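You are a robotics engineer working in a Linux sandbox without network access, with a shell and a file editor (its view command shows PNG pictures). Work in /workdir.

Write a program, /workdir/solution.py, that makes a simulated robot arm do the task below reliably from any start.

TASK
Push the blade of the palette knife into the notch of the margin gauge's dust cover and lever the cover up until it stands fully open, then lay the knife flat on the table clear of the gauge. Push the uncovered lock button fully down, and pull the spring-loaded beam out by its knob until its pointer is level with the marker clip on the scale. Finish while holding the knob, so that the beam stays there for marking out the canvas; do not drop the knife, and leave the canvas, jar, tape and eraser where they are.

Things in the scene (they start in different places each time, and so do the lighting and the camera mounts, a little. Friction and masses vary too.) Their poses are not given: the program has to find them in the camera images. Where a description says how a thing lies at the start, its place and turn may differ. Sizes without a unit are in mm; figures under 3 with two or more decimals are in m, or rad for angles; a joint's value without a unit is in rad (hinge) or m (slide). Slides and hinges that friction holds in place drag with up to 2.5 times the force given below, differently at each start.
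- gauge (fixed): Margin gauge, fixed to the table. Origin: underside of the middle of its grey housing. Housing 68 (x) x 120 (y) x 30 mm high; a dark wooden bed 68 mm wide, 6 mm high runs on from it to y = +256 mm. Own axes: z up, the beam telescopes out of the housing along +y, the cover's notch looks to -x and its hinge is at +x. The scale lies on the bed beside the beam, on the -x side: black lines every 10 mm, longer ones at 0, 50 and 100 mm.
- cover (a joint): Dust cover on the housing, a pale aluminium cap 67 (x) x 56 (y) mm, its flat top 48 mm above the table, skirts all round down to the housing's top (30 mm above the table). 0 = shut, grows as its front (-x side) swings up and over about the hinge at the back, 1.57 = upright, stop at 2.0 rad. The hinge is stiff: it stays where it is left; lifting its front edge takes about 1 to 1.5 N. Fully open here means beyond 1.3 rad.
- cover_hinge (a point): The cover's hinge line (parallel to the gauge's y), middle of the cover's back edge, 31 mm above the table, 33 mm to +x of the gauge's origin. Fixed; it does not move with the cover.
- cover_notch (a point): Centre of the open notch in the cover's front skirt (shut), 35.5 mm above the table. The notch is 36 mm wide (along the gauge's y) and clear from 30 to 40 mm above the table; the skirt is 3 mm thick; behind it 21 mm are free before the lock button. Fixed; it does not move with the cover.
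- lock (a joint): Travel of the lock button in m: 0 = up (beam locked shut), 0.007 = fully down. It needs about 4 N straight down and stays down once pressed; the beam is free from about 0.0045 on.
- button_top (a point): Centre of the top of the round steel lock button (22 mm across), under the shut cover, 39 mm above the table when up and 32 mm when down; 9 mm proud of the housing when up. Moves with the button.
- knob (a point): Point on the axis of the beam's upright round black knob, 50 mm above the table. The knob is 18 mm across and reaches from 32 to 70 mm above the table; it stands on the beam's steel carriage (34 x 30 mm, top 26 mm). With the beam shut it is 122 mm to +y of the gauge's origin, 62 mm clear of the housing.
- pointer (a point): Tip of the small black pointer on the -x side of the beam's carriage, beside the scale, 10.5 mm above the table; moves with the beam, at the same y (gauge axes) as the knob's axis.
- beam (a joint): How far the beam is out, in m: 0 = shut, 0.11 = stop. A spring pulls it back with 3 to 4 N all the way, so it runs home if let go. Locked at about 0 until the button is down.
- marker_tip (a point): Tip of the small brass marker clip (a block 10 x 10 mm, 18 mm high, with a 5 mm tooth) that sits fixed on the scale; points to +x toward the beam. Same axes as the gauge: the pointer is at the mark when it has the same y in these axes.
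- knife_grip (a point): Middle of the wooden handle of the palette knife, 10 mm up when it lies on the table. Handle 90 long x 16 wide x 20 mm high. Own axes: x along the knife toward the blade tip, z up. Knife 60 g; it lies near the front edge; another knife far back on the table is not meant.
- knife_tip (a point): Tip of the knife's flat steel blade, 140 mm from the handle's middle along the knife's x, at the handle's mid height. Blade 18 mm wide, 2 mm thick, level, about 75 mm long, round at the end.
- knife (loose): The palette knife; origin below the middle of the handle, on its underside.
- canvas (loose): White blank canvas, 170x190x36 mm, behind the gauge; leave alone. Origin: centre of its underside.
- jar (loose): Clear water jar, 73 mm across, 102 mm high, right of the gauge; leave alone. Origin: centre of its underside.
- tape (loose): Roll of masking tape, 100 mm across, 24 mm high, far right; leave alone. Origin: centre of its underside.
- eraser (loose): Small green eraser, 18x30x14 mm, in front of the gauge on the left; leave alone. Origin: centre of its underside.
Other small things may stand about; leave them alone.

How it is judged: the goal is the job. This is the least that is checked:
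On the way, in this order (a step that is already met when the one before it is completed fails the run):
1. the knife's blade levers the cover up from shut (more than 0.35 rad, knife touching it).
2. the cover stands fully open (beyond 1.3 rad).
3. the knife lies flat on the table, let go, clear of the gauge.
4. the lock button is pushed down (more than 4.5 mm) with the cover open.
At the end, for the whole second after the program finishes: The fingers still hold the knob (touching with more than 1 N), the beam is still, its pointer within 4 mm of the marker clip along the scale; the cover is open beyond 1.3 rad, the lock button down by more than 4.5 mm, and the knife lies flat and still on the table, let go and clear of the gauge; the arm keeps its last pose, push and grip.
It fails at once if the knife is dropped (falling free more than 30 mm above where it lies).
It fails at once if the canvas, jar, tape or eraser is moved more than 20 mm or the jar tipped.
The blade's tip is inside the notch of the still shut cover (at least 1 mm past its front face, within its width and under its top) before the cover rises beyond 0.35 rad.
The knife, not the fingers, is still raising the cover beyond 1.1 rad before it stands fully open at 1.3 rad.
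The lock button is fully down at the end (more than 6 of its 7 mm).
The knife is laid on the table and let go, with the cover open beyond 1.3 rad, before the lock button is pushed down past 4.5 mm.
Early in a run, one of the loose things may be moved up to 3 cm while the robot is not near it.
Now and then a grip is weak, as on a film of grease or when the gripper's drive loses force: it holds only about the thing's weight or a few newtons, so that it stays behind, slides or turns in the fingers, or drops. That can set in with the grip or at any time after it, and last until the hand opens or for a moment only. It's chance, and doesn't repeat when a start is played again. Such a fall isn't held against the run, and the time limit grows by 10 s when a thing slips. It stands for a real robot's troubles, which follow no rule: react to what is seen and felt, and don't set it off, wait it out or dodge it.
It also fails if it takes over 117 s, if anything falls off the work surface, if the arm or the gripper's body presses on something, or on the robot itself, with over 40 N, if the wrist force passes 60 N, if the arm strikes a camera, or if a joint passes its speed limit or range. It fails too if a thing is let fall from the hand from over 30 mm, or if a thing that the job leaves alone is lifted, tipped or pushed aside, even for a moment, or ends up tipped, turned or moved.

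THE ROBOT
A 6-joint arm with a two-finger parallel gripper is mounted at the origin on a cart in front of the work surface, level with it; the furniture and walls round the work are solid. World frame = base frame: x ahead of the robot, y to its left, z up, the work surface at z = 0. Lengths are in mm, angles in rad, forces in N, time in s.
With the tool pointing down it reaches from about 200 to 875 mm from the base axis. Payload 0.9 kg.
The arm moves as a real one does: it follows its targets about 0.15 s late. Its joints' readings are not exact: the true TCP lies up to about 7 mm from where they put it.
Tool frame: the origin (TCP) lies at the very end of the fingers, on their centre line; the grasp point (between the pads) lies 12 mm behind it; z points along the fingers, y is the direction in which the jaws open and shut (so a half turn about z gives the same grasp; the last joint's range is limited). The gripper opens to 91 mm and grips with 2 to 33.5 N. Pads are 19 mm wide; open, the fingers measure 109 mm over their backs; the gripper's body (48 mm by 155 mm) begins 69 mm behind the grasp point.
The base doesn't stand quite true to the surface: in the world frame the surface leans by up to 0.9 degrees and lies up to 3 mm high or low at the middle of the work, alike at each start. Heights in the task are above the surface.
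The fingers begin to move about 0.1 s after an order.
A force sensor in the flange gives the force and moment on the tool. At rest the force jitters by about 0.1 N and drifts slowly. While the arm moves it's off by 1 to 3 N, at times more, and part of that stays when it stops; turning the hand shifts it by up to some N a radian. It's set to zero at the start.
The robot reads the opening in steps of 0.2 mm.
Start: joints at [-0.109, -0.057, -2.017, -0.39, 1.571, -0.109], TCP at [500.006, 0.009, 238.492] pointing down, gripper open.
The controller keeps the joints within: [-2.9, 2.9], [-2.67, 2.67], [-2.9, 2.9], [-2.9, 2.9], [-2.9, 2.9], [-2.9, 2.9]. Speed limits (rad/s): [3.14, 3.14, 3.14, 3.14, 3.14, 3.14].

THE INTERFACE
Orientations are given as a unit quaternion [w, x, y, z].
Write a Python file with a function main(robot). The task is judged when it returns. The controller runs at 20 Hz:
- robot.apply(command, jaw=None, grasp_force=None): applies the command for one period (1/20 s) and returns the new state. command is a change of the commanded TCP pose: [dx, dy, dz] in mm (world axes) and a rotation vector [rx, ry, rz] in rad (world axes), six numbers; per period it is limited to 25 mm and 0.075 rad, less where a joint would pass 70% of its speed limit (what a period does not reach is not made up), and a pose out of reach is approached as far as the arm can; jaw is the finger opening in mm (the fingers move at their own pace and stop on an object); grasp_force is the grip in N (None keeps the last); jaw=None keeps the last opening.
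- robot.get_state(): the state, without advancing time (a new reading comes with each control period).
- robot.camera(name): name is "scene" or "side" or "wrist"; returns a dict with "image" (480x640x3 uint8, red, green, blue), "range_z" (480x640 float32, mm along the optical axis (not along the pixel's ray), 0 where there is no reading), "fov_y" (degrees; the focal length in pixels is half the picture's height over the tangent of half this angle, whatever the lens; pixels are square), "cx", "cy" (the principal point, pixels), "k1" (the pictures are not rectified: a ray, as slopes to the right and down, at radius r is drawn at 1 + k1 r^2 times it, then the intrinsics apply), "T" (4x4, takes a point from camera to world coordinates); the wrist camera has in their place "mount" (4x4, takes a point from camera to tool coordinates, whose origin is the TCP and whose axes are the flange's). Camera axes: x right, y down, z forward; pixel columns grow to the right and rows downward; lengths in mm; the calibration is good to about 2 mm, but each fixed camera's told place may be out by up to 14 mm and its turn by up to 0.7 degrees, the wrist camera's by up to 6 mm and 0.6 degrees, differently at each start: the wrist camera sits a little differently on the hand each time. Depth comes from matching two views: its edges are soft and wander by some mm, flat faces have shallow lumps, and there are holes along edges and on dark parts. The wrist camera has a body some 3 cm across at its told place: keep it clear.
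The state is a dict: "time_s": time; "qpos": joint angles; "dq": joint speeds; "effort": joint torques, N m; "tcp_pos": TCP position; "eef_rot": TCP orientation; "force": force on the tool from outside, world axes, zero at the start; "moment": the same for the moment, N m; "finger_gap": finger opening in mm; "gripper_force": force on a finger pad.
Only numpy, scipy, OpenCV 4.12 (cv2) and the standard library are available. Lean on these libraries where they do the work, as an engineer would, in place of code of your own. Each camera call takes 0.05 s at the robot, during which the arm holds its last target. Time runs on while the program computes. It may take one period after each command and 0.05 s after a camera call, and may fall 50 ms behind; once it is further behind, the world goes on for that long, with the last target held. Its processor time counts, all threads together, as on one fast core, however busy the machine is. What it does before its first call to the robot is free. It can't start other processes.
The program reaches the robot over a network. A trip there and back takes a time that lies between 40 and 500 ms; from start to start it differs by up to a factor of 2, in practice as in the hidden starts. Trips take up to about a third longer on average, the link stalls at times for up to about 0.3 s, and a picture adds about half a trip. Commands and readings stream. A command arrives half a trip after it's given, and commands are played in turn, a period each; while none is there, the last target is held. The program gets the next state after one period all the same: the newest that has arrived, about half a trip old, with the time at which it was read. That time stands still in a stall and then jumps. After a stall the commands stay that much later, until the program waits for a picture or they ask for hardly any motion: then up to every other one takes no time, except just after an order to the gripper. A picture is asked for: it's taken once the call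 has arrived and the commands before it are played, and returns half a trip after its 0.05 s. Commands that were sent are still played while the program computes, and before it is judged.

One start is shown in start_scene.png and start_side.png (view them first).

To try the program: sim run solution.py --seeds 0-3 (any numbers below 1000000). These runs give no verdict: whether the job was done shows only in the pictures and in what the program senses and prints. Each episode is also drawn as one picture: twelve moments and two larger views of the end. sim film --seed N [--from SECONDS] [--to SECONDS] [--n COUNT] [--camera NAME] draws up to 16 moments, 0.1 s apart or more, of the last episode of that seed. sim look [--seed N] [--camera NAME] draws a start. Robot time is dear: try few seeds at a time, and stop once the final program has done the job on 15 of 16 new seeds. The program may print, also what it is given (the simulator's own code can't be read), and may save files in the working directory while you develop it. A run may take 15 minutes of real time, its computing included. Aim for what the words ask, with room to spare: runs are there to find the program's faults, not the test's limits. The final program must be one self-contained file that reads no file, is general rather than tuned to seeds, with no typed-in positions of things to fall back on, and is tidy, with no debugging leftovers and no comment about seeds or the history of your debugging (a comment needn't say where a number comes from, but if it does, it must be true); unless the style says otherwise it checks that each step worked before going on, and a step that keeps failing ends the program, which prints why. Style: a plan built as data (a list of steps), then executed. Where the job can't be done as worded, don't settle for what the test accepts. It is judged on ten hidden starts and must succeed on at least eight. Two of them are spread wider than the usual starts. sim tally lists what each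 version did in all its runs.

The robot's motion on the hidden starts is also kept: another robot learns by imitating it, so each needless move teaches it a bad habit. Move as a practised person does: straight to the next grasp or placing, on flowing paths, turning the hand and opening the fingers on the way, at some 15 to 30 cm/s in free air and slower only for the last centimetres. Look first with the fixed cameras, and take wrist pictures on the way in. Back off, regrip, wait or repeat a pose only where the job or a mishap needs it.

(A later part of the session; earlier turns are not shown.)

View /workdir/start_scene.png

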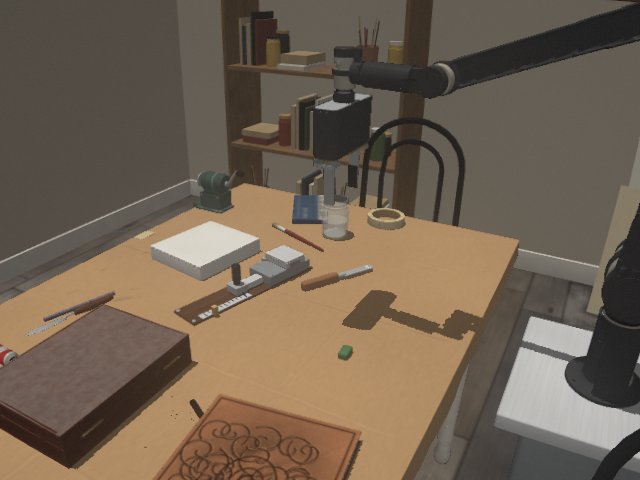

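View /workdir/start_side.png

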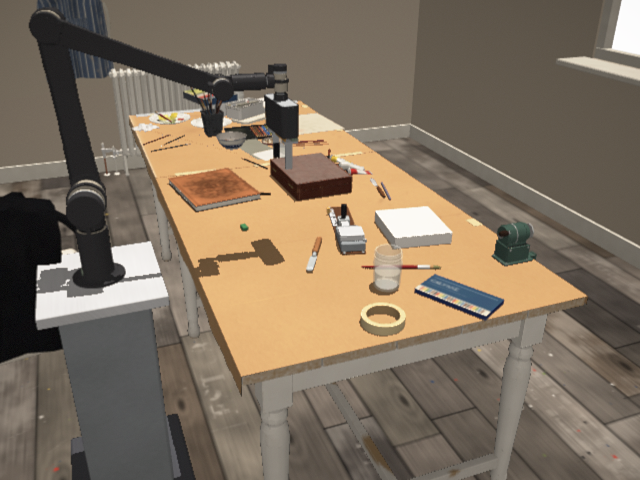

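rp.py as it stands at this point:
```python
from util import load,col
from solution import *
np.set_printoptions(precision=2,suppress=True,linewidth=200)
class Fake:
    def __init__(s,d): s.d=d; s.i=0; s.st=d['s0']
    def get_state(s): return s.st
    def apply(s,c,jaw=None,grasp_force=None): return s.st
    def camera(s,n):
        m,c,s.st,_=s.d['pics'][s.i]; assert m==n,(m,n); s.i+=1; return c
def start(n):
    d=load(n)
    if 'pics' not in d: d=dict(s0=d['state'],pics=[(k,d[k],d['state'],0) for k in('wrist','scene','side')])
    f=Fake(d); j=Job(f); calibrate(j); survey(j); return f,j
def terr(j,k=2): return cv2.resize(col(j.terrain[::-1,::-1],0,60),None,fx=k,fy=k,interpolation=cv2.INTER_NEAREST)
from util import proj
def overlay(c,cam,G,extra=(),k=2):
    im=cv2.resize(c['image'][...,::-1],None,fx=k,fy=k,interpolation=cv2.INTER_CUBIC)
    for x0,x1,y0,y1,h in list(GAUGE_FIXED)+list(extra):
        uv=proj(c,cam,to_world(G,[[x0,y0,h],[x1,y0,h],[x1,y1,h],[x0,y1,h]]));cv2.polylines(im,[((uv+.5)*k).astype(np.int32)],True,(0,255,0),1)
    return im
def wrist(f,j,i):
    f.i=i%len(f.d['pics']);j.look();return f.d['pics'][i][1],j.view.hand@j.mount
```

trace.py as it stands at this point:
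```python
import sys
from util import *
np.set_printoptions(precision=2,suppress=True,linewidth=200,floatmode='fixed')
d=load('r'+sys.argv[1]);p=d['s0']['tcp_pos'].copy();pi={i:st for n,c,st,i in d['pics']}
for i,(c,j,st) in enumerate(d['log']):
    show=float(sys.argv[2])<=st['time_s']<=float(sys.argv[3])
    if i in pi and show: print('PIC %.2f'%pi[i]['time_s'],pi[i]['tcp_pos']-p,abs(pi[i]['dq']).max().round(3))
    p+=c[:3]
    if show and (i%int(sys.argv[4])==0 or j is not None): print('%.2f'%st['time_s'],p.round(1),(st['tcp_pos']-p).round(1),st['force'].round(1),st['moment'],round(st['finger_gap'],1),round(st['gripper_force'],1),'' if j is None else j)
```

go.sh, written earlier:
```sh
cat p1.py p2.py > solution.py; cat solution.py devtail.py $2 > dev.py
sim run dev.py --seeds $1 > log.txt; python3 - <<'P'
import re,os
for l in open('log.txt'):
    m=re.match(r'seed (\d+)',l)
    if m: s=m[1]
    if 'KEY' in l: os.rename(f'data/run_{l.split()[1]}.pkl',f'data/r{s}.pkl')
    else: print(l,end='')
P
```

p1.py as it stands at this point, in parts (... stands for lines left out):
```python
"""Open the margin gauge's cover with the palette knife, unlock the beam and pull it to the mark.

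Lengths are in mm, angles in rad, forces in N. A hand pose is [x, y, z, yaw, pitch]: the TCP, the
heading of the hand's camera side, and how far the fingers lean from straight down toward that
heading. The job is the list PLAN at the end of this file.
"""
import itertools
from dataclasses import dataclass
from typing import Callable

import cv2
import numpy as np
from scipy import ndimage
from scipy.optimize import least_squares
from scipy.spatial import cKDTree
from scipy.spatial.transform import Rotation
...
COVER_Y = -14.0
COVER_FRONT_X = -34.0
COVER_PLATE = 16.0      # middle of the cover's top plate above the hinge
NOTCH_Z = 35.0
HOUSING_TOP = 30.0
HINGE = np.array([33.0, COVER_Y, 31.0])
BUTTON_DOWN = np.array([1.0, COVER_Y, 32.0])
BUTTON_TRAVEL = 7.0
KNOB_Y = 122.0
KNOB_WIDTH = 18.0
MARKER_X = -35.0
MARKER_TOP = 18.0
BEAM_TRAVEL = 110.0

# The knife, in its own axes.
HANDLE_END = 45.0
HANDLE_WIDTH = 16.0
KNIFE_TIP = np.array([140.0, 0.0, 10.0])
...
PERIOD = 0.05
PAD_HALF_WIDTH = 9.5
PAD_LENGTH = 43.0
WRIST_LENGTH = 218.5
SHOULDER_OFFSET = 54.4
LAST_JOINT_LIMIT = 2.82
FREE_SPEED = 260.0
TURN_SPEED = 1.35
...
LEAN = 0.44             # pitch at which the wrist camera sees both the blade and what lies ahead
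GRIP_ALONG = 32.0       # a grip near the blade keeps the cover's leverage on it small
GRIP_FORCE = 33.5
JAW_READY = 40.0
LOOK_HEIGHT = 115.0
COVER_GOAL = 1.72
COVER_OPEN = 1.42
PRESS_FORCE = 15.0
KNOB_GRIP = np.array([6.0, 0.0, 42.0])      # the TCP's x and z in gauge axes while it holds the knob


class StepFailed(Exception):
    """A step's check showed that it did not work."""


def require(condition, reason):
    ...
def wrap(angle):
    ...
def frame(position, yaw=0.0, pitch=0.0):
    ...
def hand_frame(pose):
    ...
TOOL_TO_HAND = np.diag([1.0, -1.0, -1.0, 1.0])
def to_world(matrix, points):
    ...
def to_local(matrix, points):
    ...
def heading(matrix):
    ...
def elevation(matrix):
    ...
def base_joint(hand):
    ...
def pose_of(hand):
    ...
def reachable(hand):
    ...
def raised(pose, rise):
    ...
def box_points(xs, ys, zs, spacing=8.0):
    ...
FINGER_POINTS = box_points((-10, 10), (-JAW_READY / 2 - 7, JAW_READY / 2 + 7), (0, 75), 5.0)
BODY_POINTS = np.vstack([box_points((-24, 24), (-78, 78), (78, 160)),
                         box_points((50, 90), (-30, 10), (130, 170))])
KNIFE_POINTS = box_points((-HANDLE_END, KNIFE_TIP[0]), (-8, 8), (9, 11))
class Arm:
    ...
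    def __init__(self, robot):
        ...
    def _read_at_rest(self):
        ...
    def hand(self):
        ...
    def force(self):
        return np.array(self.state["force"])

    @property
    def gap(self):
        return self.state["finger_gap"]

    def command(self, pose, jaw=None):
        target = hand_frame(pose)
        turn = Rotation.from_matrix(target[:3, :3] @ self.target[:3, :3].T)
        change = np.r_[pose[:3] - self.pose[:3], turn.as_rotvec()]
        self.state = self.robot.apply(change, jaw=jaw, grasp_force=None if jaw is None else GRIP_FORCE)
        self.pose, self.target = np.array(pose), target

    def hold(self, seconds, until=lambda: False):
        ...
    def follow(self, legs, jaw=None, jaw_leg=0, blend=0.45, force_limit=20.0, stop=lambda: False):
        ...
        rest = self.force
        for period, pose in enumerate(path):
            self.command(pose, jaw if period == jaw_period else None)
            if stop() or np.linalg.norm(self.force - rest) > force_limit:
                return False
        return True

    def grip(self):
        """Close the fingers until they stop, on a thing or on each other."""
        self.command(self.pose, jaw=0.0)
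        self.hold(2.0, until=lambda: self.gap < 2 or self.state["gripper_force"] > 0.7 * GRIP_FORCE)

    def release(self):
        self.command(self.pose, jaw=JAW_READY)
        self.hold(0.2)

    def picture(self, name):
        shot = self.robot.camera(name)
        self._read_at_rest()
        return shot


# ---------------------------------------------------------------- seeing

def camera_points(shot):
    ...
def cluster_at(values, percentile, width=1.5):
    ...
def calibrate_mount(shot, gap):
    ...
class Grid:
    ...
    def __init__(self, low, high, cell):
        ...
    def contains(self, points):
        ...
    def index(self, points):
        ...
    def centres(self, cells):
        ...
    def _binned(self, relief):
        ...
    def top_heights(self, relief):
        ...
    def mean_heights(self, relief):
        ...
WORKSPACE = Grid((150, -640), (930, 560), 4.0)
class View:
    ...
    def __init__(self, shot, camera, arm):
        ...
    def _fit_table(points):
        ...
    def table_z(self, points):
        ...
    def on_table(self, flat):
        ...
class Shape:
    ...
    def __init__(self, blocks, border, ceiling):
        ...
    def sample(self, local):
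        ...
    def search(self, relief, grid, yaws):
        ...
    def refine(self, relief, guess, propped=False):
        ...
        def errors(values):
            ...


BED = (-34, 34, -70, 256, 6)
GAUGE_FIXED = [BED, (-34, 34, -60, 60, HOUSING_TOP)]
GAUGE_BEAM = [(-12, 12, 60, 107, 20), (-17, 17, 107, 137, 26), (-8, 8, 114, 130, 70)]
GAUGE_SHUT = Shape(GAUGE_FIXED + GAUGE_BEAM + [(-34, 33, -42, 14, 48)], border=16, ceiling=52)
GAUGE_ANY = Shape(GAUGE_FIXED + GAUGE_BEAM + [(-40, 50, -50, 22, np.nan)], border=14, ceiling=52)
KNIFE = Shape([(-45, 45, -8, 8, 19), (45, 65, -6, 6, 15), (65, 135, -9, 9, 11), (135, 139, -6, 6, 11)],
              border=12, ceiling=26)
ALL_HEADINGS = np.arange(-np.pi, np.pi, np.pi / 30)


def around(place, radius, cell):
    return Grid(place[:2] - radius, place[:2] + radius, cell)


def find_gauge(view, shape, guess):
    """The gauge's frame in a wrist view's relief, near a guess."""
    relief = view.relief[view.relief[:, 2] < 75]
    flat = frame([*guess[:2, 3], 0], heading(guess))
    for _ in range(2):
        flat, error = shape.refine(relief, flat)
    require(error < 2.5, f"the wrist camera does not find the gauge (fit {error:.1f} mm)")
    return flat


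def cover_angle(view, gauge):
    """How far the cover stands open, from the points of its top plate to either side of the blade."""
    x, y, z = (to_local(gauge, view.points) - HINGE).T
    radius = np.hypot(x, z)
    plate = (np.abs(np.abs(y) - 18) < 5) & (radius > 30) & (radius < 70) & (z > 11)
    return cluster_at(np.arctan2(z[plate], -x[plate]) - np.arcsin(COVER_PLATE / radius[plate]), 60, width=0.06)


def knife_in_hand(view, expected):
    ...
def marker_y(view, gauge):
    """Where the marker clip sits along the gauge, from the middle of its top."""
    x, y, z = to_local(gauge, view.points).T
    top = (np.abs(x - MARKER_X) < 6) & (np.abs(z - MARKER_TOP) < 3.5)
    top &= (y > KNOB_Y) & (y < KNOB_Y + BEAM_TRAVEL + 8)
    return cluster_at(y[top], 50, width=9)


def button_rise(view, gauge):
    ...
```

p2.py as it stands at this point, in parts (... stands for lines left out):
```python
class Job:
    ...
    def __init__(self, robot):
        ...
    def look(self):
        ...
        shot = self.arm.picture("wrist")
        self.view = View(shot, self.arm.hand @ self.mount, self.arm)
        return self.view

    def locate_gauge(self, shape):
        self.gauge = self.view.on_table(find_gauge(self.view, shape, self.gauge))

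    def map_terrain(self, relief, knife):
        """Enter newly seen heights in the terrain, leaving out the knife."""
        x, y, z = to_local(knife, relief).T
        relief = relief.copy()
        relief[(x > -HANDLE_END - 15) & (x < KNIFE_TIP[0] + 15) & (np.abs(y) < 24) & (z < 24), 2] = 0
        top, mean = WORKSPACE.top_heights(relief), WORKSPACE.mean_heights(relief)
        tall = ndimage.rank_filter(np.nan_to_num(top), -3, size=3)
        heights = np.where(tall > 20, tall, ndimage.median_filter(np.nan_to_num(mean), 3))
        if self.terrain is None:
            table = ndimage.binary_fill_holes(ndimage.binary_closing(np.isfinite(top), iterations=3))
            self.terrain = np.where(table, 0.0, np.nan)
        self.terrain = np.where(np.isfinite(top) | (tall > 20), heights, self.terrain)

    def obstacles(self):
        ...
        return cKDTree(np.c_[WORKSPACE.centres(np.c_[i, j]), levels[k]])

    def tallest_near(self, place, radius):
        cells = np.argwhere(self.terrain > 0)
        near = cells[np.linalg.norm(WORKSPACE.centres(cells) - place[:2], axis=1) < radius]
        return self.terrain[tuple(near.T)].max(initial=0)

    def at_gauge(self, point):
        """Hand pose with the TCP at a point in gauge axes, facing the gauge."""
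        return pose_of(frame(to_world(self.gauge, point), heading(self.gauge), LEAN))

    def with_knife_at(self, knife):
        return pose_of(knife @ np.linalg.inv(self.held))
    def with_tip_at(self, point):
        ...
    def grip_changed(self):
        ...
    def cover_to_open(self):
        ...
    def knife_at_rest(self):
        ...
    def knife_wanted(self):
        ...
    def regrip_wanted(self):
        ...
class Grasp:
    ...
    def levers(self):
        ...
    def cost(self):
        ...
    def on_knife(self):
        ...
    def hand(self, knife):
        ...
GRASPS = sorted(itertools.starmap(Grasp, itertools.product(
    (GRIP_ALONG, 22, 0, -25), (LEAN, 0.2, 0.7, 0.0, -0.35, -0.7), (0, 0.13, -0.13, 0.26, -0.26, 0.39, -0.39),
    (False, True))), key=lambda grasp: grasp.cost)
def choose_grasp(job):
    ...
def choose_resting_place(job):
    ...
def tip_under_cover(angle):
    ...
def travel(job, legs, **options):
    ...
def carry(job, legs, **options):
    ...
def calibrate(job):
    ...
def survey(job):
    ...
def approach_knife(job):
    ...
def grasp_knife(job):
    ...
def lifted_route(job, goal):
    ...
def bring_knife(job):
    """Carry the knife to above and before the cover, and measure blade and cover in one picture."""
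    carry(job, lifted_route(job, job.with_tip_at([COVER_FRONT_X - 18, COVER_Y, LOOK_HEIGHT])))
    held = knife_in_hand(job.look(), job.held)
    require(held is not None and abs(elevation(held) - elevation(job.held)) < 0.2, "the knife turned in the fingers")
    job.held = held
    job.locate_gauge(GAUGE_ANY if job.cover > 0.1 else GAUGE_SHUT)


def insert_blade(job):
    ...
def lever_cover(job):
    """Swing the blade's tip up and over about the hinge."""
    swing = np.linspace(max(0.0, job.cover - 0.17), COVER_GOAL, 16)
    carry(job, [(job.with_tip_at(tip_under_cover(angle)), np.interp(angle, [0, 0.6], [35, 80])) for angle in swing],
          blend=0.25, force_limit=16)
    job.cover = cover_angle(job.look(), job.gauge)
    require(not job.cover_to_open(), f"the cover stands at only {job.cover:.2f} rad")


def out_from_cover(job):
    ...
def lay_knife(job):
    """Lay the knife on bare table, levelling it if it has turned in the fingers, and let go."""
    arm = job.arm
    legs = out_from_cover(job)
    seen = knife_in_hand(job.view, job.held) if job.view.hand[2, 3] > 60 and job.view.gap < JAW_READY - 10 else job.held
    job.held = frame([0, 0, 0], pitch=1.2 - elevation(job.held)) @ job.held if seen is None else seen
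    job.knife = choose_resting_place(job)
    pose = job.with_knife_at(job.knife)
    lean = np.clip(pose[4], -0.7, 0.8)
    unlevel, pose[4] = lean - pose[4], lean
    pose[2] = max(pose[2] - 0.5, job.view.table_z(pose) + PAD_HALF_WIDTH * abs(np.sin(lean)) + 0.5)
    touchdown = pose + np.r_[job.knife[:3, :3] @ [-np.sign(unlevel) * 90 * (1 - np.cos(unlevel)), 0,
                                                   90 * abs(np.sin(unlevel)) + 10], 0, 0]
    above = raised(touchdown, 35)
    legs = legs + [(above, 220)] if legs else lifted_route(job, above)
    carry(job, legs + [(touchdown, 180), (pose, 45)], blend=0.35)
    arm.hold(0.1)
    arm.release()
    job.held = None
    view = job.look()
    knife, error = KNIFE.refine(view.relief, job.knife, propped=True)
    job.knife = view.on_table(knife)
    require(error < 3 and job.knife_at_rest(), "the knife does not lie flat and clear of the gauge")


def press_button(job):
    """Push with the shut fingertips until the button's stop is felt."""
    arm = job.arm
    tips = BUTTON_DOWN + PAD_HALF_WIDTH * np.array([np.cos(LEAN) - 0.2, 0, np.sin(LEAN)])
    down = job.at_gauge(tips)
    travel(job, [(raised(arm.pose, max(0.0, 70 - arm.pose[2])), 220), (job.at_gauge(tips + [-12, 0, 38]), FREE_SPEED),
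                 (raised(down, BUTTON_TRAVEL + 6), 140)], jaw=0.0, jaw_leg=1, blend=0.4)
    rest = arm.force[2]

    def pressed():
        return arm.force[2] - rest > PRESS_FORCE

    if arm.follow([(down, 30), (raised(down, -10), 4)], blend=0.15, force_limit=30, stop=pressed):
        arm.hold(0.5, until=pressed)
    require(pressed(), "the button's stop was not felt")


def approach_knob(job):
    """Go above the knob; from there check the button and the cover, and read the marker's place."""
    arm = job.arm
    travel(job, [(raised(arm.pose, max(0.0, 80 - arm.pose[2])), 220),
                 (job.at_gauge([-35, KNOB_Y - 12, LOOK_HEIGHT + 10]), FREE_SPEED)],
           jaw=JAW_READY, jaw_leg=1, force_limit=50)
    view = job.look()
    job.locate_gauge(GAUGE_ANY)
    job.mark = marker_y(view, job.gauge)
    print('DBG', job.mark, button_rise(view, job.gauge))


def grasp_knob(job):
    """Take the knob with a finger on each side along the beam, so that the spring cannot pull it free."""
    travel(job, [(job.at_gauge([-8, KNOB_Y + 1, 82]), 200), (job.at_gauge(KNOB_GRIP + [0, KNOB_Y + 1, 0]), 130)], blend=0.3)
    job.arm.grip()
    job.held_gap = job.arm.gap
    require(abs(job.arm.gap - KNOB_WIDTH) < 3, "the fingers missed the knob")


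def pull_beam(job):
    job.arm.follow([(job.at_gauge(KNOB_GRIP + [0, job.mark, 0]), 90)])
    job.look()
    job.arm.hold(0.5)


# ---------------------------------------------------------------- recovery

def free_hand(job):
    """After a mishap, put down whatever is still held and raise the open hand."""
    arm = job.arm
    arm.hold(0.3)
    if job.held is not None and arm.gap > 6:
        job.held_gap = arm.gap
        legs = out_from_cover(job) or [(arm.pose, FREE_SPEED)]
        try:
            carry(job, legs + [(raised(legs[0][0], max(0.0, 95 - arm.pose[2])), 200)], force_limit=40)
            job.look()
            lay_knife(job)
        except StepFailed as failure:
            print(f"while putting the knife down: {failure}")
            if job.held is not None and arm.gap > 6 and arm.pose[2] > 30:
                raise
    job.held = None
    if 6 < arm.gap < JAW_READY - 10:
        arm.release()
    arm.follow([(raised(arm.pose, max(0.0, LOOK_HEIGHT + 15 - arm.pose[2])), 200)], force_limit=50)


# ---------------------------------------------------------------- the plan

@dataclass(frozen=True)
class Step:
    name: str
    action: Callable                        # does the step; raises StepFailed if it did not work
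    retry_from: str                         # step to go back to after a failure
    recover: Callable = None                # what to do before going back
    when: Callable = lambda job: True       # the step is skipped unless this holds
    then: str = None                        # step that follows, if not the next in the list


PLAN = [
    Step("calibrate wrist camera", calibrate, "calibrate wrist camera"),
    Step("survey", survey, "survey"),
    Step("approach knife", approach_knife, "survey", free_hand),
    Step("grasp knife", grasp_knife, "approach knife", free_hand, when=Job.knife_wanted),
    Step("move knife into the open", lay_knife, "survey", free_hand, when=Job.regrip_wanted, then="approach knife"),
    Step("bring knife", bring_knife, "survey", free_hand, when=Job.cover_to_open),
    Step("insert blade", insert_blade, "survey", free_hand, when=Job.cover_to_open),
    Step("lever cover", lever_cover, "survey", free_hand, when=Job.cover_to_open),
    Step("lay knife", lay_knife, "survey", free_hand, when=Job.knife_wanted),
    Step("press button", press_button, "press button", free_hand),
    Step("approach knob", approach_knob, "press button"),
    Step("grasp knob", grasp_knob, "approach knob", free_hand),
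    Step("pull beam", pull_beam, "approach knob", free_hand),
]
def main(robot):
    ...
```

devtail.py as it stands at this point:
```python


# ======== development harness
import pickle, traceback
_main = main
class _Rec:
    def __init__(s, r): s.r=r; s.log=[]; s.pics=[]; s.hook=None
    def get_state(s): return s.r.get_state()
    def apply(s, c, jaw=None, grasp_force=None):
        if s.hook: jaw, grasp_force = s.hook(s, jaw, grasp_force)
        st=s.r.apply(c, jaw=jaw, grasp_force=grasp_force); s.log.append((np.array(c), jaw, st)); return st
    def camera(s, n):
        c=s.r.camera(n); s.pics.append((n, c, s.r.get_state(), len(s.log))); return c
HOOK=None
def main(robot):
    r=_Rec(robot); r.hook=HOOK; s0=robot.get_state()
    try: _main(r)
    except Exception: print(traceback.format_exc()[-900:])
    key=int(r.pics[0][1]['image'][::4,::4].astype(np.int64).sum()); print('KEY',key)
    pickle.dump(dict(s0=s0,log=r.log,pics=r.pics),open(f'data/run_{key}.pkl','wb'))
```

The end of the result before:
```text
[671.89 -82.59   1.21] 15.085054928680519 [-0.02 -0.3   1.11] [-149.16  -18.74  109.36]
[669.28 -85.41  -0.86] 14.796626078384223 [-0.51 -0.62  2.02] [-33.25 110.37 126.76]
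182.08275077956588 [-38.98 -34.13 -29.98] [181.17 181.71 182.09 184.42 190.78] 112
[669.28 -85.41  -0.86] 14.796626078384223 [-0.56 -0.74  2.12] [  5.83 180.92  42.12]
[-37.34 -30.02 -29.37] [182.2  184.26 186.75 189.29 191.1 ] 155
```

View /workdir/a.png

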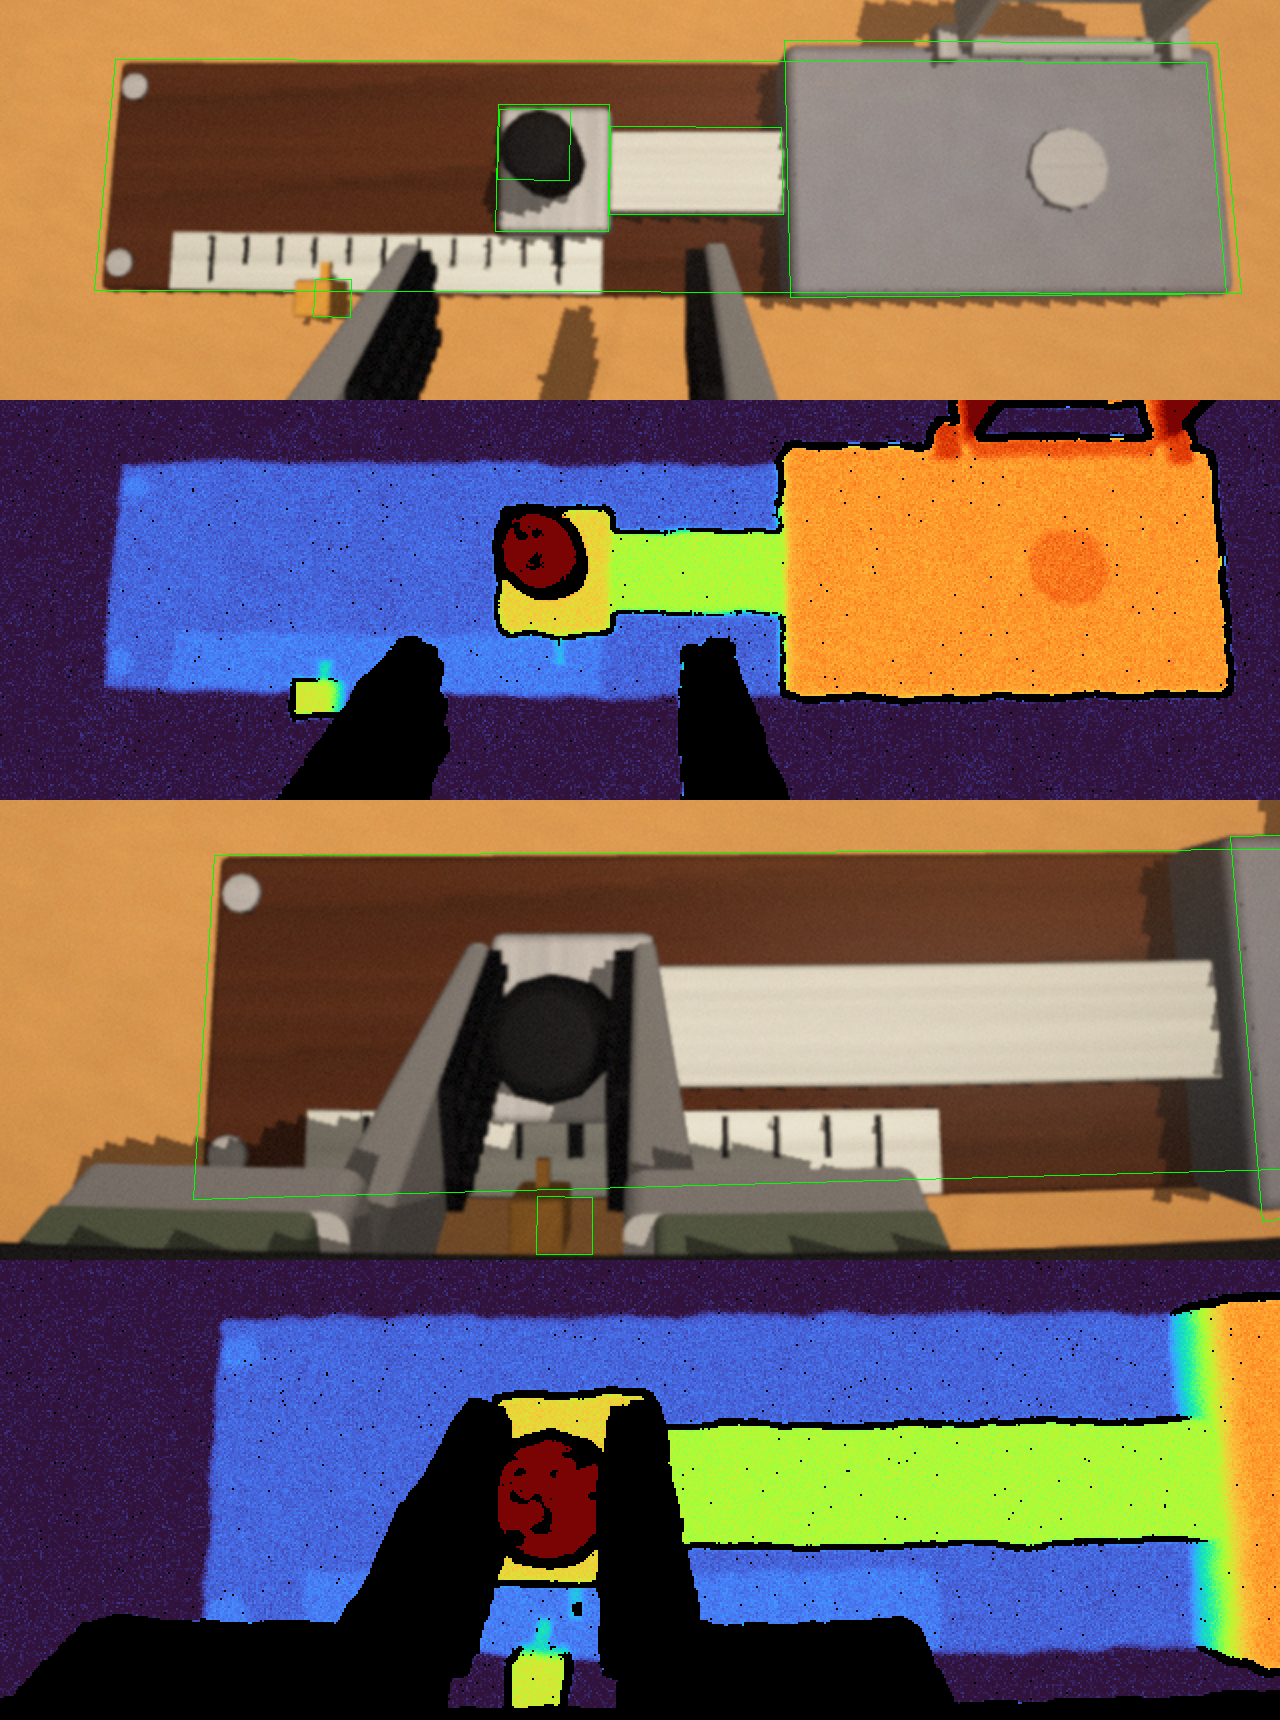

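```bash
cd /workdir; python3 - <<'E'
from rp import *
f,j=start('r1');ims=[]
for i in range(3,9):
    c,cam=wrist(f,j,i);v=j.view;h=v.relief[:,2];x,y,z=to_local(j.gauge,v.points).T
    if i in(4,5,7): j.locate_gauge(GAUGE_ANY)
    med=lambda t:np.median(h[(abs(h-t)<3)&(abs(x)<30)&(abs(y)<55)]).round(2) if ((abs(h-t)<3)&(abs(x)<30)&(abs(y)<55)).sum()>500 else None
    print(i,v.hand[:3,3],v.plane[:2]*100,[v.table_z(np.array(p)).round(2) for p in (v.hand[:3,3],[530,-140,0],[640,-100,0])],med(30),med(48),j.gauge[:3,3],np.degrees(heading(j.gauge)).round(2))
    if i in(4,5):
        k=knife_in_hand(v,np.linalg.inv(GRASPS[0].on_knife));print('   held',np.linalg.inv(k)[:3,3],elevation(k),to_world(k,KNIFE_TIP))
    if i==6:
        p=to_local(v.hand,v.points);m=(abs(p[:,1])<6)&(p[:,0]>50)&(p[:,0]<80)&(h>6);print('  blade on table',np.median(h[m]))
    im=np.zeros((480,640,3),np.uint8);uv=proj(c,cam,v.points).round().astype(int).clip(0,[639,479]);im[uv[:,1],uv[:,0]]=col(v.relief[:,2:],-2,2)[:,0];ims.append(im)
cv2.imwrite('a.png',np.vstack([np.hstack(ims[:3]),np.hstack(ims[3:])]))
E
```

View /workdir/a.png

```text
3 [ 546.08 -101.91  133.47] [ 0.15 -0.97] [np.float64(-0.34), np.float64(0.0), np.float64(-0.22)] None None [683.19 -82.51   0.  ] 15.55
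4 [ 532.77 -139.18  110.78] [-0.02 -0.3 ] [np.float64(1.41), np.float64(1.41), np.float64(1.27)] 28.78 46.72 [671.9  -82.61   1.21] 15.11
   held [33.    0.    7.35] -0.43689432740211487 [ 98.07   0.   -42.88]
5 [ 625.74 -109.78   80.95] [-0.39 -0.51] [np.float64(-0.05), np.float64(0.48), np.float64(-0.16)] 28.77 None [671.22 -82.67  -0.37] 14.76
   held [32.99  0.    7.33] -0.43821546435356146 [ 98.03   0.   -42.99]
6 [ 475.66 -109.68    7.08] [-0.33 -0.46] [np.float64(1.06), np.float64(1.02), np.float64(0.47)] None None [671.22 -82.67  -0.37] 14.76
  blade on table 9.78323241442432
7 [609.59  13.59 125.59] [-0.51 -0.62] [np.float64(-1.17), np.float64(0.19), np.float64(-0.62)] 28.83 None [669.48 -85.51  -0.86] 14.83
8 [628.93  91.26  40.38] [-0.56 -0.74] [np.float64(-2.06), np.float64(0.2), np.float64(-0.7)] 28.59 None [669.48 -85.51  -0.86] 14.83
```

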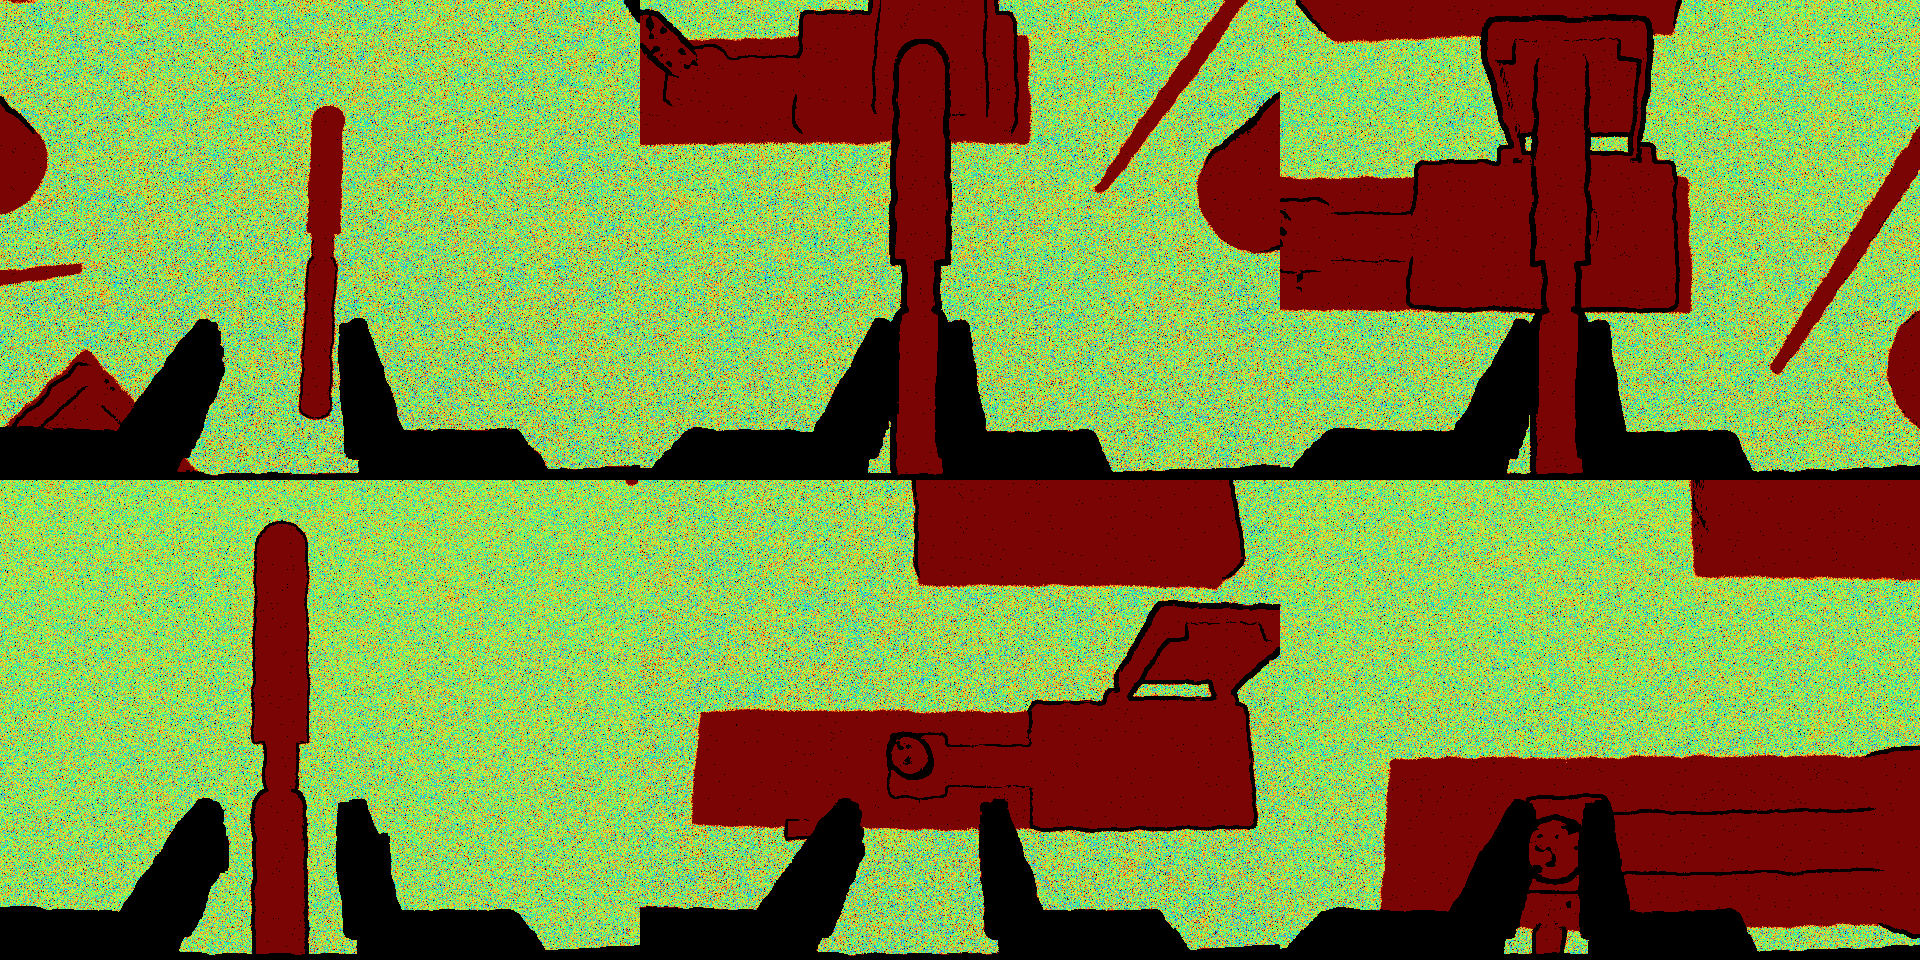

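```bash
cd /workdir; cat > ed.py <<'E'
class F:
    def __init__(s,n): s.n=n; s.t=open(n).read()
    def __enter__(s): return s
    def __exit__(s,e,*a):
        if e is None: open(s.n,'w').write(s.t)
    def r(s,a,b): assert s.t.count(a)==1,(s.t.count(a),a); s.t=s.t.replace(a,b)
    def cut(s,a,b,new):
        i=s.t.index(a); j=s.t.index(b,i) if b else len(s.t); s.t=s.t[:i]+new+s.t[j:]
E
python3 - <<'E'
from ed import F
with F('p1.py') as f:
    f.r('MARKER_TOP = 18.0','MARKER_TOP = 24.0')
    f.r('KNIFE = Shape(','GAUGE_PULLED = Shape(GAUGE_FIXED + [(-20, 20, 60, 248, np.nan), (-40, 50, -50, 22, np.nan)], border=14, ceiling=52)\nKNIFE = Shape(')
    f.cut('def find_gauge','def cover_angle','''def find_gauge(view, shape, guess):
    """The gauge's frame from a wrist view, near a guess; its height is taken from the housing's top."""
    relief = view.relief[view.relief[:, 2] < 75]
    flat = frame([*guess[:2, 3], 0], heading(guess))
    for _ in range(2):
        flat, error = shape.refine(relief, flat)
    require(error < 2.8, f"the wrist camera does not find the gauge (fit {error:.1f} mm)")
    gauge = view.on_table(flat)
    x, y, z = to_local(gauge, view.points[::3]).T
    housing = z[(np.abs(x) < 28) & (y > 22) & (y < 55) & (np.abs(z - HOUSING_TOP) < 4)]
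    return gauge @ frame([0, 0, np.median(housing) - HOUSING_TOP]) if len(housing) > 50 else gauge


''')
    f.r("(np.abs(z - MARKER_TOP) < 3.5)","(np.abs(z - MARKER_TOP) < 3)")
    f.r("    return cluster_at(y[top], 50, width=9)\n","    top &= np.abs(y - cluster_at(y[top], 50)) < 10\n    return np.percentile(y[top], [4, 96]).mean()\n")
    f.cut('    def grip(self)','    def release','''    def grip(self):
        """Close the fingers until they stop, on a thing or on each other."""
        gaps = {}

        def stopped():
            gaps[self.state["time_s"]] = self.gap
            recent = list(gaps.values())[-4:]
            return self.firm or (max(recent) < JAW_READY - 8 and np.ptp(recent) < 0.3)

        self.command(self.pose, jaw=0.0)
        self.hold(2.0, until=stopped)

''')
    f.r('''    def command(self''','''    @property
    def firm(self):
        return self.state["gripper_force"] > GRIP_FORCE / 2

    def command(self''')
    f.r("KNOB_GRIP = np.array([6.0,","KNOB_GRIP = np.array([5.0,")
with F('p2.py') as f:
    f.r('def at_gauge(self, point):','def at_gauge(self, point, lean=LEAN):')
    f.r('heading(self.gauge), LEAN))','heading(self.gauge), lean))')
    f.r('''    def map_terrain''','''    def measure_held_knife(self):
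        """Update the knife's place in the hand; a blade that is out of sight has swung up to the palm."""
        seen = knife_in_hand(self.view, self.held)
        self.held = frame([0, 0, 0], pitch=1.2 - elevation(self.held)) @ self.held if seen is None else seen

    def map_terrain''')
    f.cut("    held = knife_in_hand(job.look(), job.held)\n    require","    job.locate_gauge(GAUGE_ANY if",'''    pitch = elevation(job.held)
    job.look()
    job.measure_held_knife()
    require(abs(elevation(job.held) - pitch) < 0.2, "the knife turned in the fingers")
''')
    f.cut("    seen = knife_in_hand(job.view","    job.knife = choose_rest","")
    f.r('''f"the cover stands at only {job.cover:.2f} rad")
''','''f"the cover stands at only {job.cover:.2f} rad")
    job.measure_held_knife()
    job.locate_gauge(GAUGE_ANY)
''')
    f.cut('def press_button','# ---------------------------------------------------------------- recovery','''def press_button(job):
    """Push straight down with the shut fingertips until the button's stop is felt."""
    arm = job.arm
    down = job.at_gauge(BUTTON_DOWN, lean=0.0)
    travel(job, [(arm.pose_above(70), 220), (job.at_gauge(BUTTON_DOWN + [-12, 0, 38], lean=0.0), FREE_SPEED),
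                 (raised(down, BUTTON_TRAVEL + 5), 140)], jaw=0.0, jaw_leg=1, blend=0.4)
    rest = arm.force[2]

    def pressed():
        return arm.force[2] - rest > PRESS_FORCE

    if arm.follow([(raised(down, -2), 30), (raised(down, -10), 3)], blend=0.15, force_limit=30, stop=pressed):
        arm.hold(0.5, until=pressed)
    require(pressed(), "the button's stop was not felt")


def approach_knob(job):
    """Go above and before the knob, and read the marker's place from there."""
    travel(job, [(job.arm.pose_above(80), 220), (job.at_gauge([-58, KNOB_Y - 8, LOOK_HEIGHT + 10]), FREE_SPEED)],
           jaw=JAW_READY, jaw_leg=1, force_limit=50)
    job.look()
    job.locate_gauge(GAUGE_ANY)
    job.mark = marker_y(job.view, job.gauge)


def check_button(job):
    rise = button_rise(job.view, job.gauge)
    require(rise < 0.8, f"the button is {rise:.1f} mm short of its stop")


def grasp_knob(job):
    """Take the knob with a finger on each side along the beam, so that the spring cannot pull it free."""
    arm = job.arm
    grip = KNOB_GRIP + [0, KNOB_Y, 0]
    travel(job, [(job.at_gauge(grip + [-18, 0, 38]), 220), (job.at_gauge(grip), 130)], blend=0.35)
    arm.grip()
    job.held_gap = arm.gap
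    require(abs(arm.gap - KNOB_WIDTH) < 3, "the fingers missed the knob")


def pull_beam(job):
    """Pull until the knob, which is level with the pointer, is seen level with the marker."""
    arm = job.arm
    short = job.mark - to_local(job.gauge, arm.pose[:3])[1]
    for _ in range(4):
        done = arm.follow([(arm.pose + np.r_[job.gauge[:3, 1] * short, 0, 0], 100)], stop=job.grip_changed)
        job.look()
        require(arm.firm and not job.grip_changed(), "the knob slipped in the fingers")
        require(done, "the beam does not slide")
        job.locate_gauge(GAUGE_PULLED)
        with suppress(StepFailed):      # the hand may hide the marker; its earlier reading then stands
            job.mark = marker_y(job.view, job.gauge)
        short = job.mark - to_local(job.gauge, arm.pose[:3])[1]
        if abs(short) < 1.8:
            print(f"holding the beam with the pointer {abs(short):.1f} mm from the marker")
            return
    raise StepFailed(f"the pointer stays {abs(short):.1f} mm from the marker")


''')
    f.r("arm.follow([(raised(arm.pose, max(0.0, LOOK_HEIGHT + 15 - arm.pose[2])), 200)], force_limit=50)\n",'''arm.follow([(arm.pose_above(LOOK_HEIGHT + 15), 200)], force_limit=50)


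def return_beam(job):
    """Ease the beam home and open the fingers, ready for a fresh grip."""
    job.arm.follow([(job.at_gauge(KNOB_GRIP + [0, KNOB_Y + 1, 0]), 100)], force_limit=40)
    job.arm.release()
    job.arm.hold(1.0, until=lambda: abs(job.arm.gap - JAW_READY) < 2)
''')
    f.r('''    Step("approach knob", approach_knob, "press button"),
''','''    Step("approach knob", approach_knob, "approach knob"),
    Step("check button", check_button, "press button"),
''')
    f.r('pull_beam, "approach knob", free_hand)','pull_beam, "grasp knob", return_beam)')
    f.cut('def main(robot)',None,'''def execute(plan, job):
    """Run the steps in turn, going back as each one says when it fails, MAX_SETBACKS times at most."""
    position = {step.name: index for index, step in enumerate(plan)}
    setbacks = dict.fromkeys(position, 0)
    index = 0
    while index < len(plan):
        step = plan[index]
        index += 1
        if not step.when(job):
            continue
        try:
            step.action(job)
        except StepFailed as failure:
            print(f"{step.name}: {failure}")
            setbacks[step.name] += 1
            require(setbacks[step.name] <= MAX_SETBACKS, f"'{step.name}' keeps failing: {failure}")
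            if step.recover:
                step.recover(job)
            index = position[step.retry_from]
        else:
            if step.then:
                setbacks[step.name] += 1
                require(setbacks[step.name] <= MAX_SETBACKS, f"'{step.name}' does not help")
                index = position[step.then]


def main(robot):
    try:
        execute(PLAN, Job(robot))
    except StepFailed as failure:
        print(f"giving up: {failure}")
''')
with F('p1.py') as f:
    f.r("import itertools\n","import itertools\nfrom contextlib import suppress\n")
    f.r("PRESS_FORCE = 15.0\n","PRESS_FORCE = 15.0\nMAX_SETBACKS = 3\n")
    f.r("    def command(self",'''    def pose_above(self, height):
        """The commanded pose, raised to at least `height`."""
        return raised(self.pose, max(0.0, height - self.pose[2]))

    def command(self''')
with F('devtail.py') as f:
    f.r("HOOK=None\n",'''HOOK=None
CUR=['',0]
def _w(st):
    def a(job):
        CUR[:]=[st.name,len(job.arm.robot.log)]; t=job.arm.state['time_s']; m=job.mark
        try: st.action(job)
        finally:
            x={'grasp knife':lambda:tuple(vars(job.grasp).values()),'lever cover':lambda:'cover %.2f pitch %.3f'%(job.cover,elevation(job.held)),
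               'bring knife':lambda:'%s %.3f'%(np.linalg.inv(job.held)[::2,3].round(1),elevation(job.held)),
               'check button':lambda:'%.2f cover %.2f'%(button_rise(job.view,job.gauge),cover_angle(job.view,job.gauge)),'pull beam':lambda:'mark %.1f>%.1f'%(m,job.mark)}.get(st.name,str)
            try: x=x()
            except Exception: x='?'
            print('[%.1f %s %s]'%(t,st.name,x),end=' ')
    return Step(st.name,a,st.retry_from,st.recover,st.when,st.then)
PLAN=[_w(s) for s in PLAN]
''')
    f.r("print('KEY',key)","print('\\nKEY',key)")
E
bash go.sh 0,3,8,11 || true; python3 trace.py 0 17 22 2
```

```text
seed 0: ran (26.24 s, 1.38 s of it while the program computed)
  peaks (forces smoothed over 0.04 s; joint_speed as a share of its limit): {'wrist_N': 30.71, 'joint_speed': 0.54}
  printed:
    [0.0 calibrate wrist camera ] [0.3 survey ] [1.1 approach knife ] [4.3 grasp knife (32.0, 0.44, 0, False)] [6.2 bring knife [33.5  6.7] -0.439] [9.2 insert blade ] [10.8 lever cover cover 1.69 pitch -0.440] [13.1 lay knife ] [16.0 press button ] [18.4 approach knob ] [20.1 check button -0.03 cover 1.70] [20.1 grasp knob ] holding the beam with the pointer 0.1 mm from the marker
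    [21.8 pull beam mark 203.3>204.6] 
seed 3: ran (25.94 s, 1.42 s of it while the program computed)
  peaks (forces smoothed over 0.04 s; joint_speed as a share of its limit): {'wrist_N': 38.38, 'joint_speed': 0.55}
  printed:
    [0.0 calibrate wrist camera ] [0.3 survey ] [1.2 approach knife ] [4.2 grasp knife (32.0, 0.2, -0.26, False)] [6.0 bring knife [27.7  5.4] -0.204] [9.0 insert blade ] [10.5 lever cover cover 1.66 pitch -0.203] [12.9 lay knife ] [15.9 press button ] [18.2 approach knob ] [20.0 check button -0.29 cover 1.67] [20.0 grasp knob ] holding the beam with the pointer 0.7 mm from the marker
    [21.7 pull beam mark 185.8>189.1] 
seed 8: ran (32.9 s, 1.76 s of it while the program computed)
  peaks (forces smoothed over 0.04 s; joint_speed as a share of its limit): {'wrist_N': 35.72, 'joint_speed': 0.5}
  printed:
    [0.0 calibrate wrist camera ] [0.3 survey ] [1.1 approach knife ] [3.8 grasp knife (32.0, 0.44, 0, True)] [5.7 move knife into the open ] [8.9 approach knife ] [12.4 grasp knife (32.0, 0.44, 0, False)] [14.3 bring knife [35.2  7.9] -0.440] [16.4 insert blade ] [17.9 lever cover cover 1.69 pitch -0.440] [20.2 lay knife ] [23.2 press button ] [25.5 approach knob ] [27.3 check button -0.53 cover 1.72] [27.3 grasp knob ] holding the beam with the pointer 0.1 mm from the marker
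    [28.8 pull beam mark 185.4>186.6] 
seed 11: ran (39.09 s, 2.32 s of it while the program computed)
  peaks (forces smoothed over 0.04 s; joint_speed as a share of its limit): {'wrist_N': 35.54, 'joint_speed': 0.66}
  printed:
    [0.0 calibrate wrist camera ] [0.4 survey ] [1.4 approach knife ] [3.8 grasp knife (32.0, 0.7, 0, False)] [5.9 bring knife [36.2  8.9] -0.694] [8.8 insert blade ] [10.3 lever cover cover 0.05 pitch -0.694] lever cover: the knife ran into something
    [15.5 survey ] [16.6 approach knife ] [18.0 grasp knife (32.0, 0.44, 0, False)] [19.9 bring knife [32.6  3.7] -0.445] [21.6 insert blade ] [23.0 lever cover cover 1.69 pitch -0.444] [25.4 lay knife ] [28.6 press button ] [30.9 approach knob ] [32.8 check button -0.60 cover 1.73] [32.8 grasp knob ] holding the beam with the pointer 0.3 mm from the marker
    [34.5 pull beam mark 203.3>204.6] 
seed 0 drawn, picture: /workdir/pics/film_24_0.png
seed 3 drawn, picture: /workdir/pics/film_24_3.png
seed 8 drawn, picture: /workdir/pics/film_24_8.png
seed 11 drawn, picture: /workdir/pics/film_24_11.png
4 run
17.03 [ 539.40 -105.20   63.10] [-58.90 -71.80  -2.70] [-0.20 -1.20  3.00] [ 0.03  0.19 -0.03] 33.0 0.0 
17.14 [550.60 -95.40  56.70] [-56.30 -65.10   8.40] [1.60 1.00 1.40] [ 0.01  0.15 -0.02] 17.8 0.0 
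17.23 [557.10 -93.70  47.30] [-50.00 -51.00  18.50] [ 1.60 -1.50 -0.70] [-0.00  0.10 -0.03] 5.6 0.0 
17.33 [560.20 -94.40  40.50] [-35.70 -29.00  25.70] [ 1.70 -0.50 -0.70] [-0.01  0.02 -0.02] 0.5 0.0 
17.44 [561.10 -94.70  38.40] [-19.80  -8.10  26.60] [ 1.80  0.70 -1.80] [ 0.19 -0.08 -0.00] 0.5 0.0 
17.54 [561.10 -94.70  38.00] [-9.40  1.40 21.40] [ 1.80  1.50 -1.30] [ 0.03 -0.05 -0.02] 0.5 0.0 
17.64 [561.10 -94.70  35.30] [-3.50  4.10 15.40] [ 2.40  0.60 -1.20] [-0.02 -0.05 -0.01] 0.5 0.0 
17.74 [561.10 -94.70  32.30] [-1.10  3.40 11.60] [-0.00  0.00 -0.30] [ 0.01 -0.01 -0.01] 0.5 0.0 
17.84 [561.10 -94.70  29.30] [ 0.20  1.30 12.10] [1.20 0.60 0.10] [ 0.02 -0.03 -0.02] 0.5 0.0 
17.94 [561.10 -94.70  26.30] [ 0.80 -0.10 14.00] [1.50 0.10 0.40] [-0.00 -0.06 -0.01] 0.5 0.0 
18.04 [561.10 -94.70  24.30] [ 1.30  0.10 13.80] [ 1.80 -0.20  0.60] [ 0.00 -0.07 -0.02] 0.5 0.0 
18.14 [561.10 -94.70  23.90] [ 1.60 -0.00 12.20] [-5.90  1.30  7.00] [ 0.27  1.21 -0.04] 0.5 3.4 
18.24 [561.10 -94.70  23.60] [ 1.80 -0.10  9.90] [-6.80  0.20  6.10] [ 0.20  1.26 -0.04] 0.5 3.4 
18.32 [561.10 -94.70  23.30] [ 1.80 -0.10  7.80] [-5.00  0.20  7.10] [ 0.17  1.19 -0.04] 0.5 3.4 
18.44 [561.10 -94.70  23.40] [ 1.90 -0.20  7.00] [-15.20   2.00  19.10] [ 0.46  3.07 -0.07] 0.5 9.5 
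18.54 [561.10 -94.70  26.80] [ 2.00 -0.10  3.60] [-16.50   2.30  21.00] [ 0.53  3.33 -0.08] 0.5 10.3 
18.63 [561.10 -94.70  37.80] [ 2.00 -0.20 -7.40] [-17.60   2.40  21.80] [ 0.56  3.54 -0.08] 0.5 11.0 
18.74 [560.90 -93.10  55.40] [  2.20  -1.80 -25.10] [-18.80   2.60  23.30] [ 0.58  3.72 -0.08] 0.5 11.6 
18.84 [559.90 -85.00  72.50] [  3.20  -9.90 -42.10] [-15.70   2.10  18.40] [ 0.46  3.10 -0.07] 0.5 9.3 
18.89 [558.90 -77.40  79.00] [  4.00 -17.50 -48.40] [-1.90 -0.50  5.20] [ 0.02  0.63 -0.05] 0.5 2.6 40.0
18.94 [557.60 -67.50  84.20] [  4.50 -27.00 -52.90] [ 1.90 -0.50 -1.00] [-0.04 -0.05 -0.02] 0.5 0.0 
19.04 [554.60 -44.10  92.50] [  7.00 -49.10 -51.80] [ 0.80 -1.20 -0.80] [-0.03 -0.06 -0.03] 0.5 0.0 
19.14 [551.40 -19.40 100.00] [ 11.00 -72.30 -42.30] [ 0.60 -2.00 -0.10] [-0.06 -0.05 -0.02] 0.5 0.0 
19.24 [548.30   5.10 107.50] [ 14.50 -88.30 -32.70] [-0.60 -1.00  0.60] [-0.07 -0.02 -0.01] 2.9 0.0 
19.34 [545.50  26.50 114.00] [ 15.50 -92.70 -27.20] [ 1.20 -2.00 -2.80] [-0.06  0.01 -0.01] 15.4 0.0 
19.44 [543.80  39.80 118.10] [ 14.30 -83.30 -22.90] [ 0.90 -0.10 -0.90] [-0.02  0.04 -0.03] 30.1 0.0 
19.52 [543.20  44.40 119.50] [ 12.30 -66.80 -18.10] [ 0.90 -1.80 -0.00] [-0.00  0.09 -0.02] 38.1 0.0 
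19.63 [543.20  44.90 119.60] [  8.90 -39.80 -10.40] [0.10 1.30 0.30] [ 0.04  0.14 -0.01] 39.8 0.0 
19.74 [543.20  44.90 119.60] [  5.60 -16.60  -3.80] [-0.20  0.10  0.10] [0.09 0.19 0.00] 40.0 0.0 
PIC 20.14 [2.11 1.30 3.43] 0.021
20.36 [544.60  44.60 118.00] [0.40 0.50 4.70] [ 1.20 -0.60 -0.00] [ 0.05  0.21 -0.01] 40.0 0.0 
20.46 [551.80  43.20 109.80] [-6.90  2.20 12.80] [ 1.60 -0.70 -0.00] [ 0.04  0.19 -0.02] 40.0 0.0 
20.57 [564.70  40.70  94.90] [-19.90   4.90  27.60] [ 1.90 -0.70  0.10] [ 0.05  0.18 -0.02] 40.0 0.0 
20.67 [578.10  38.00  78.90] [-33.30   7.70  42.30] [ 1.70 -0.30 -0.20] [ 0.05  0.20 -0.02] 40.0 0.0 
20.76 [588.00  35.70  64.80] [-39.90  10.10  52.40] [-0.30 -0.50  0.10] [ 0.06  0.21 -0.02] 40.0 0.0 
20.87 [594.20  33.90  52.60] [-36.20  11.80  53.60] [ 1.30 -0.40  0.60] [ 0.07  0.20 -0.02] 40.0 0.0 
20.97 [599.20  32.30  41.50] [-28.80  10.60  49.90] [ 2.00 -1.50 -0.40] [0.06 0.18 0.00] 40.0 0.0 
21.07 [602.50  31.30  34.30] [-20.60   8.00  42.10] [ 2.30 -1.00  0.90] [ 0.10  0.16 -0.00] 40.0 0.0 
21.18 [603.40  30.90  32.10] [-12.70   6.10  29.70] [ 1.30 -0.90  0.80] [ 0.07  0.18 -0.00] 40.0 0.0 
21.25 [603.50  30.90  32.00] [-8.40  4.80 20.90] [ 2.60 -0.40  1.00] [ 0.05  0.18 -0.01] 40.0 0.0 0.0
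21.36 [603.50  30.90  32.00] [-3.50  3.30 10.40] [ 1.30 -0.30  1.80] [ 0.07  0.18 -0.01] 40.0 0.0 
21.47 [603.50  30.90  32.00] [-0.50  2.20  4.50] [ 1.00 -0.40 -0.40] [ 0.07  0.21 -0.00] 40.0 0.0 
21.56 [603.50  30.90  32.00] [0.70 1.80 3.00] [ 1.20  0.10 -0.50] [ 0.07  0.20 -0.01] 39.8 0.0 
21.66 [603.50  30.90  32.00] [1.30 1.50 2.90] [ 1.30  0.20 -0.50] [0.07 0.19 0.00] 29.8 0.0 
21.77 [603.50  30.90  32.00] [1.50 1.60 3.00] [ 2.40  0.50 -0.30] [ 0.00  0.10 -0.04] 17.4 33.5 
21.85 [603.60  31.40  32.00] [1.40 1.10 3.00] [1.80 0.70 0.30] [0.10 0.22 0.02] 17.4 33.5 
21.97 [604.60  34.40  32.00] [ 0.50 -1.90  3.00] [1.50 0.70 0.40] [0.10 0.22 0.00] 17.4 33.5
```

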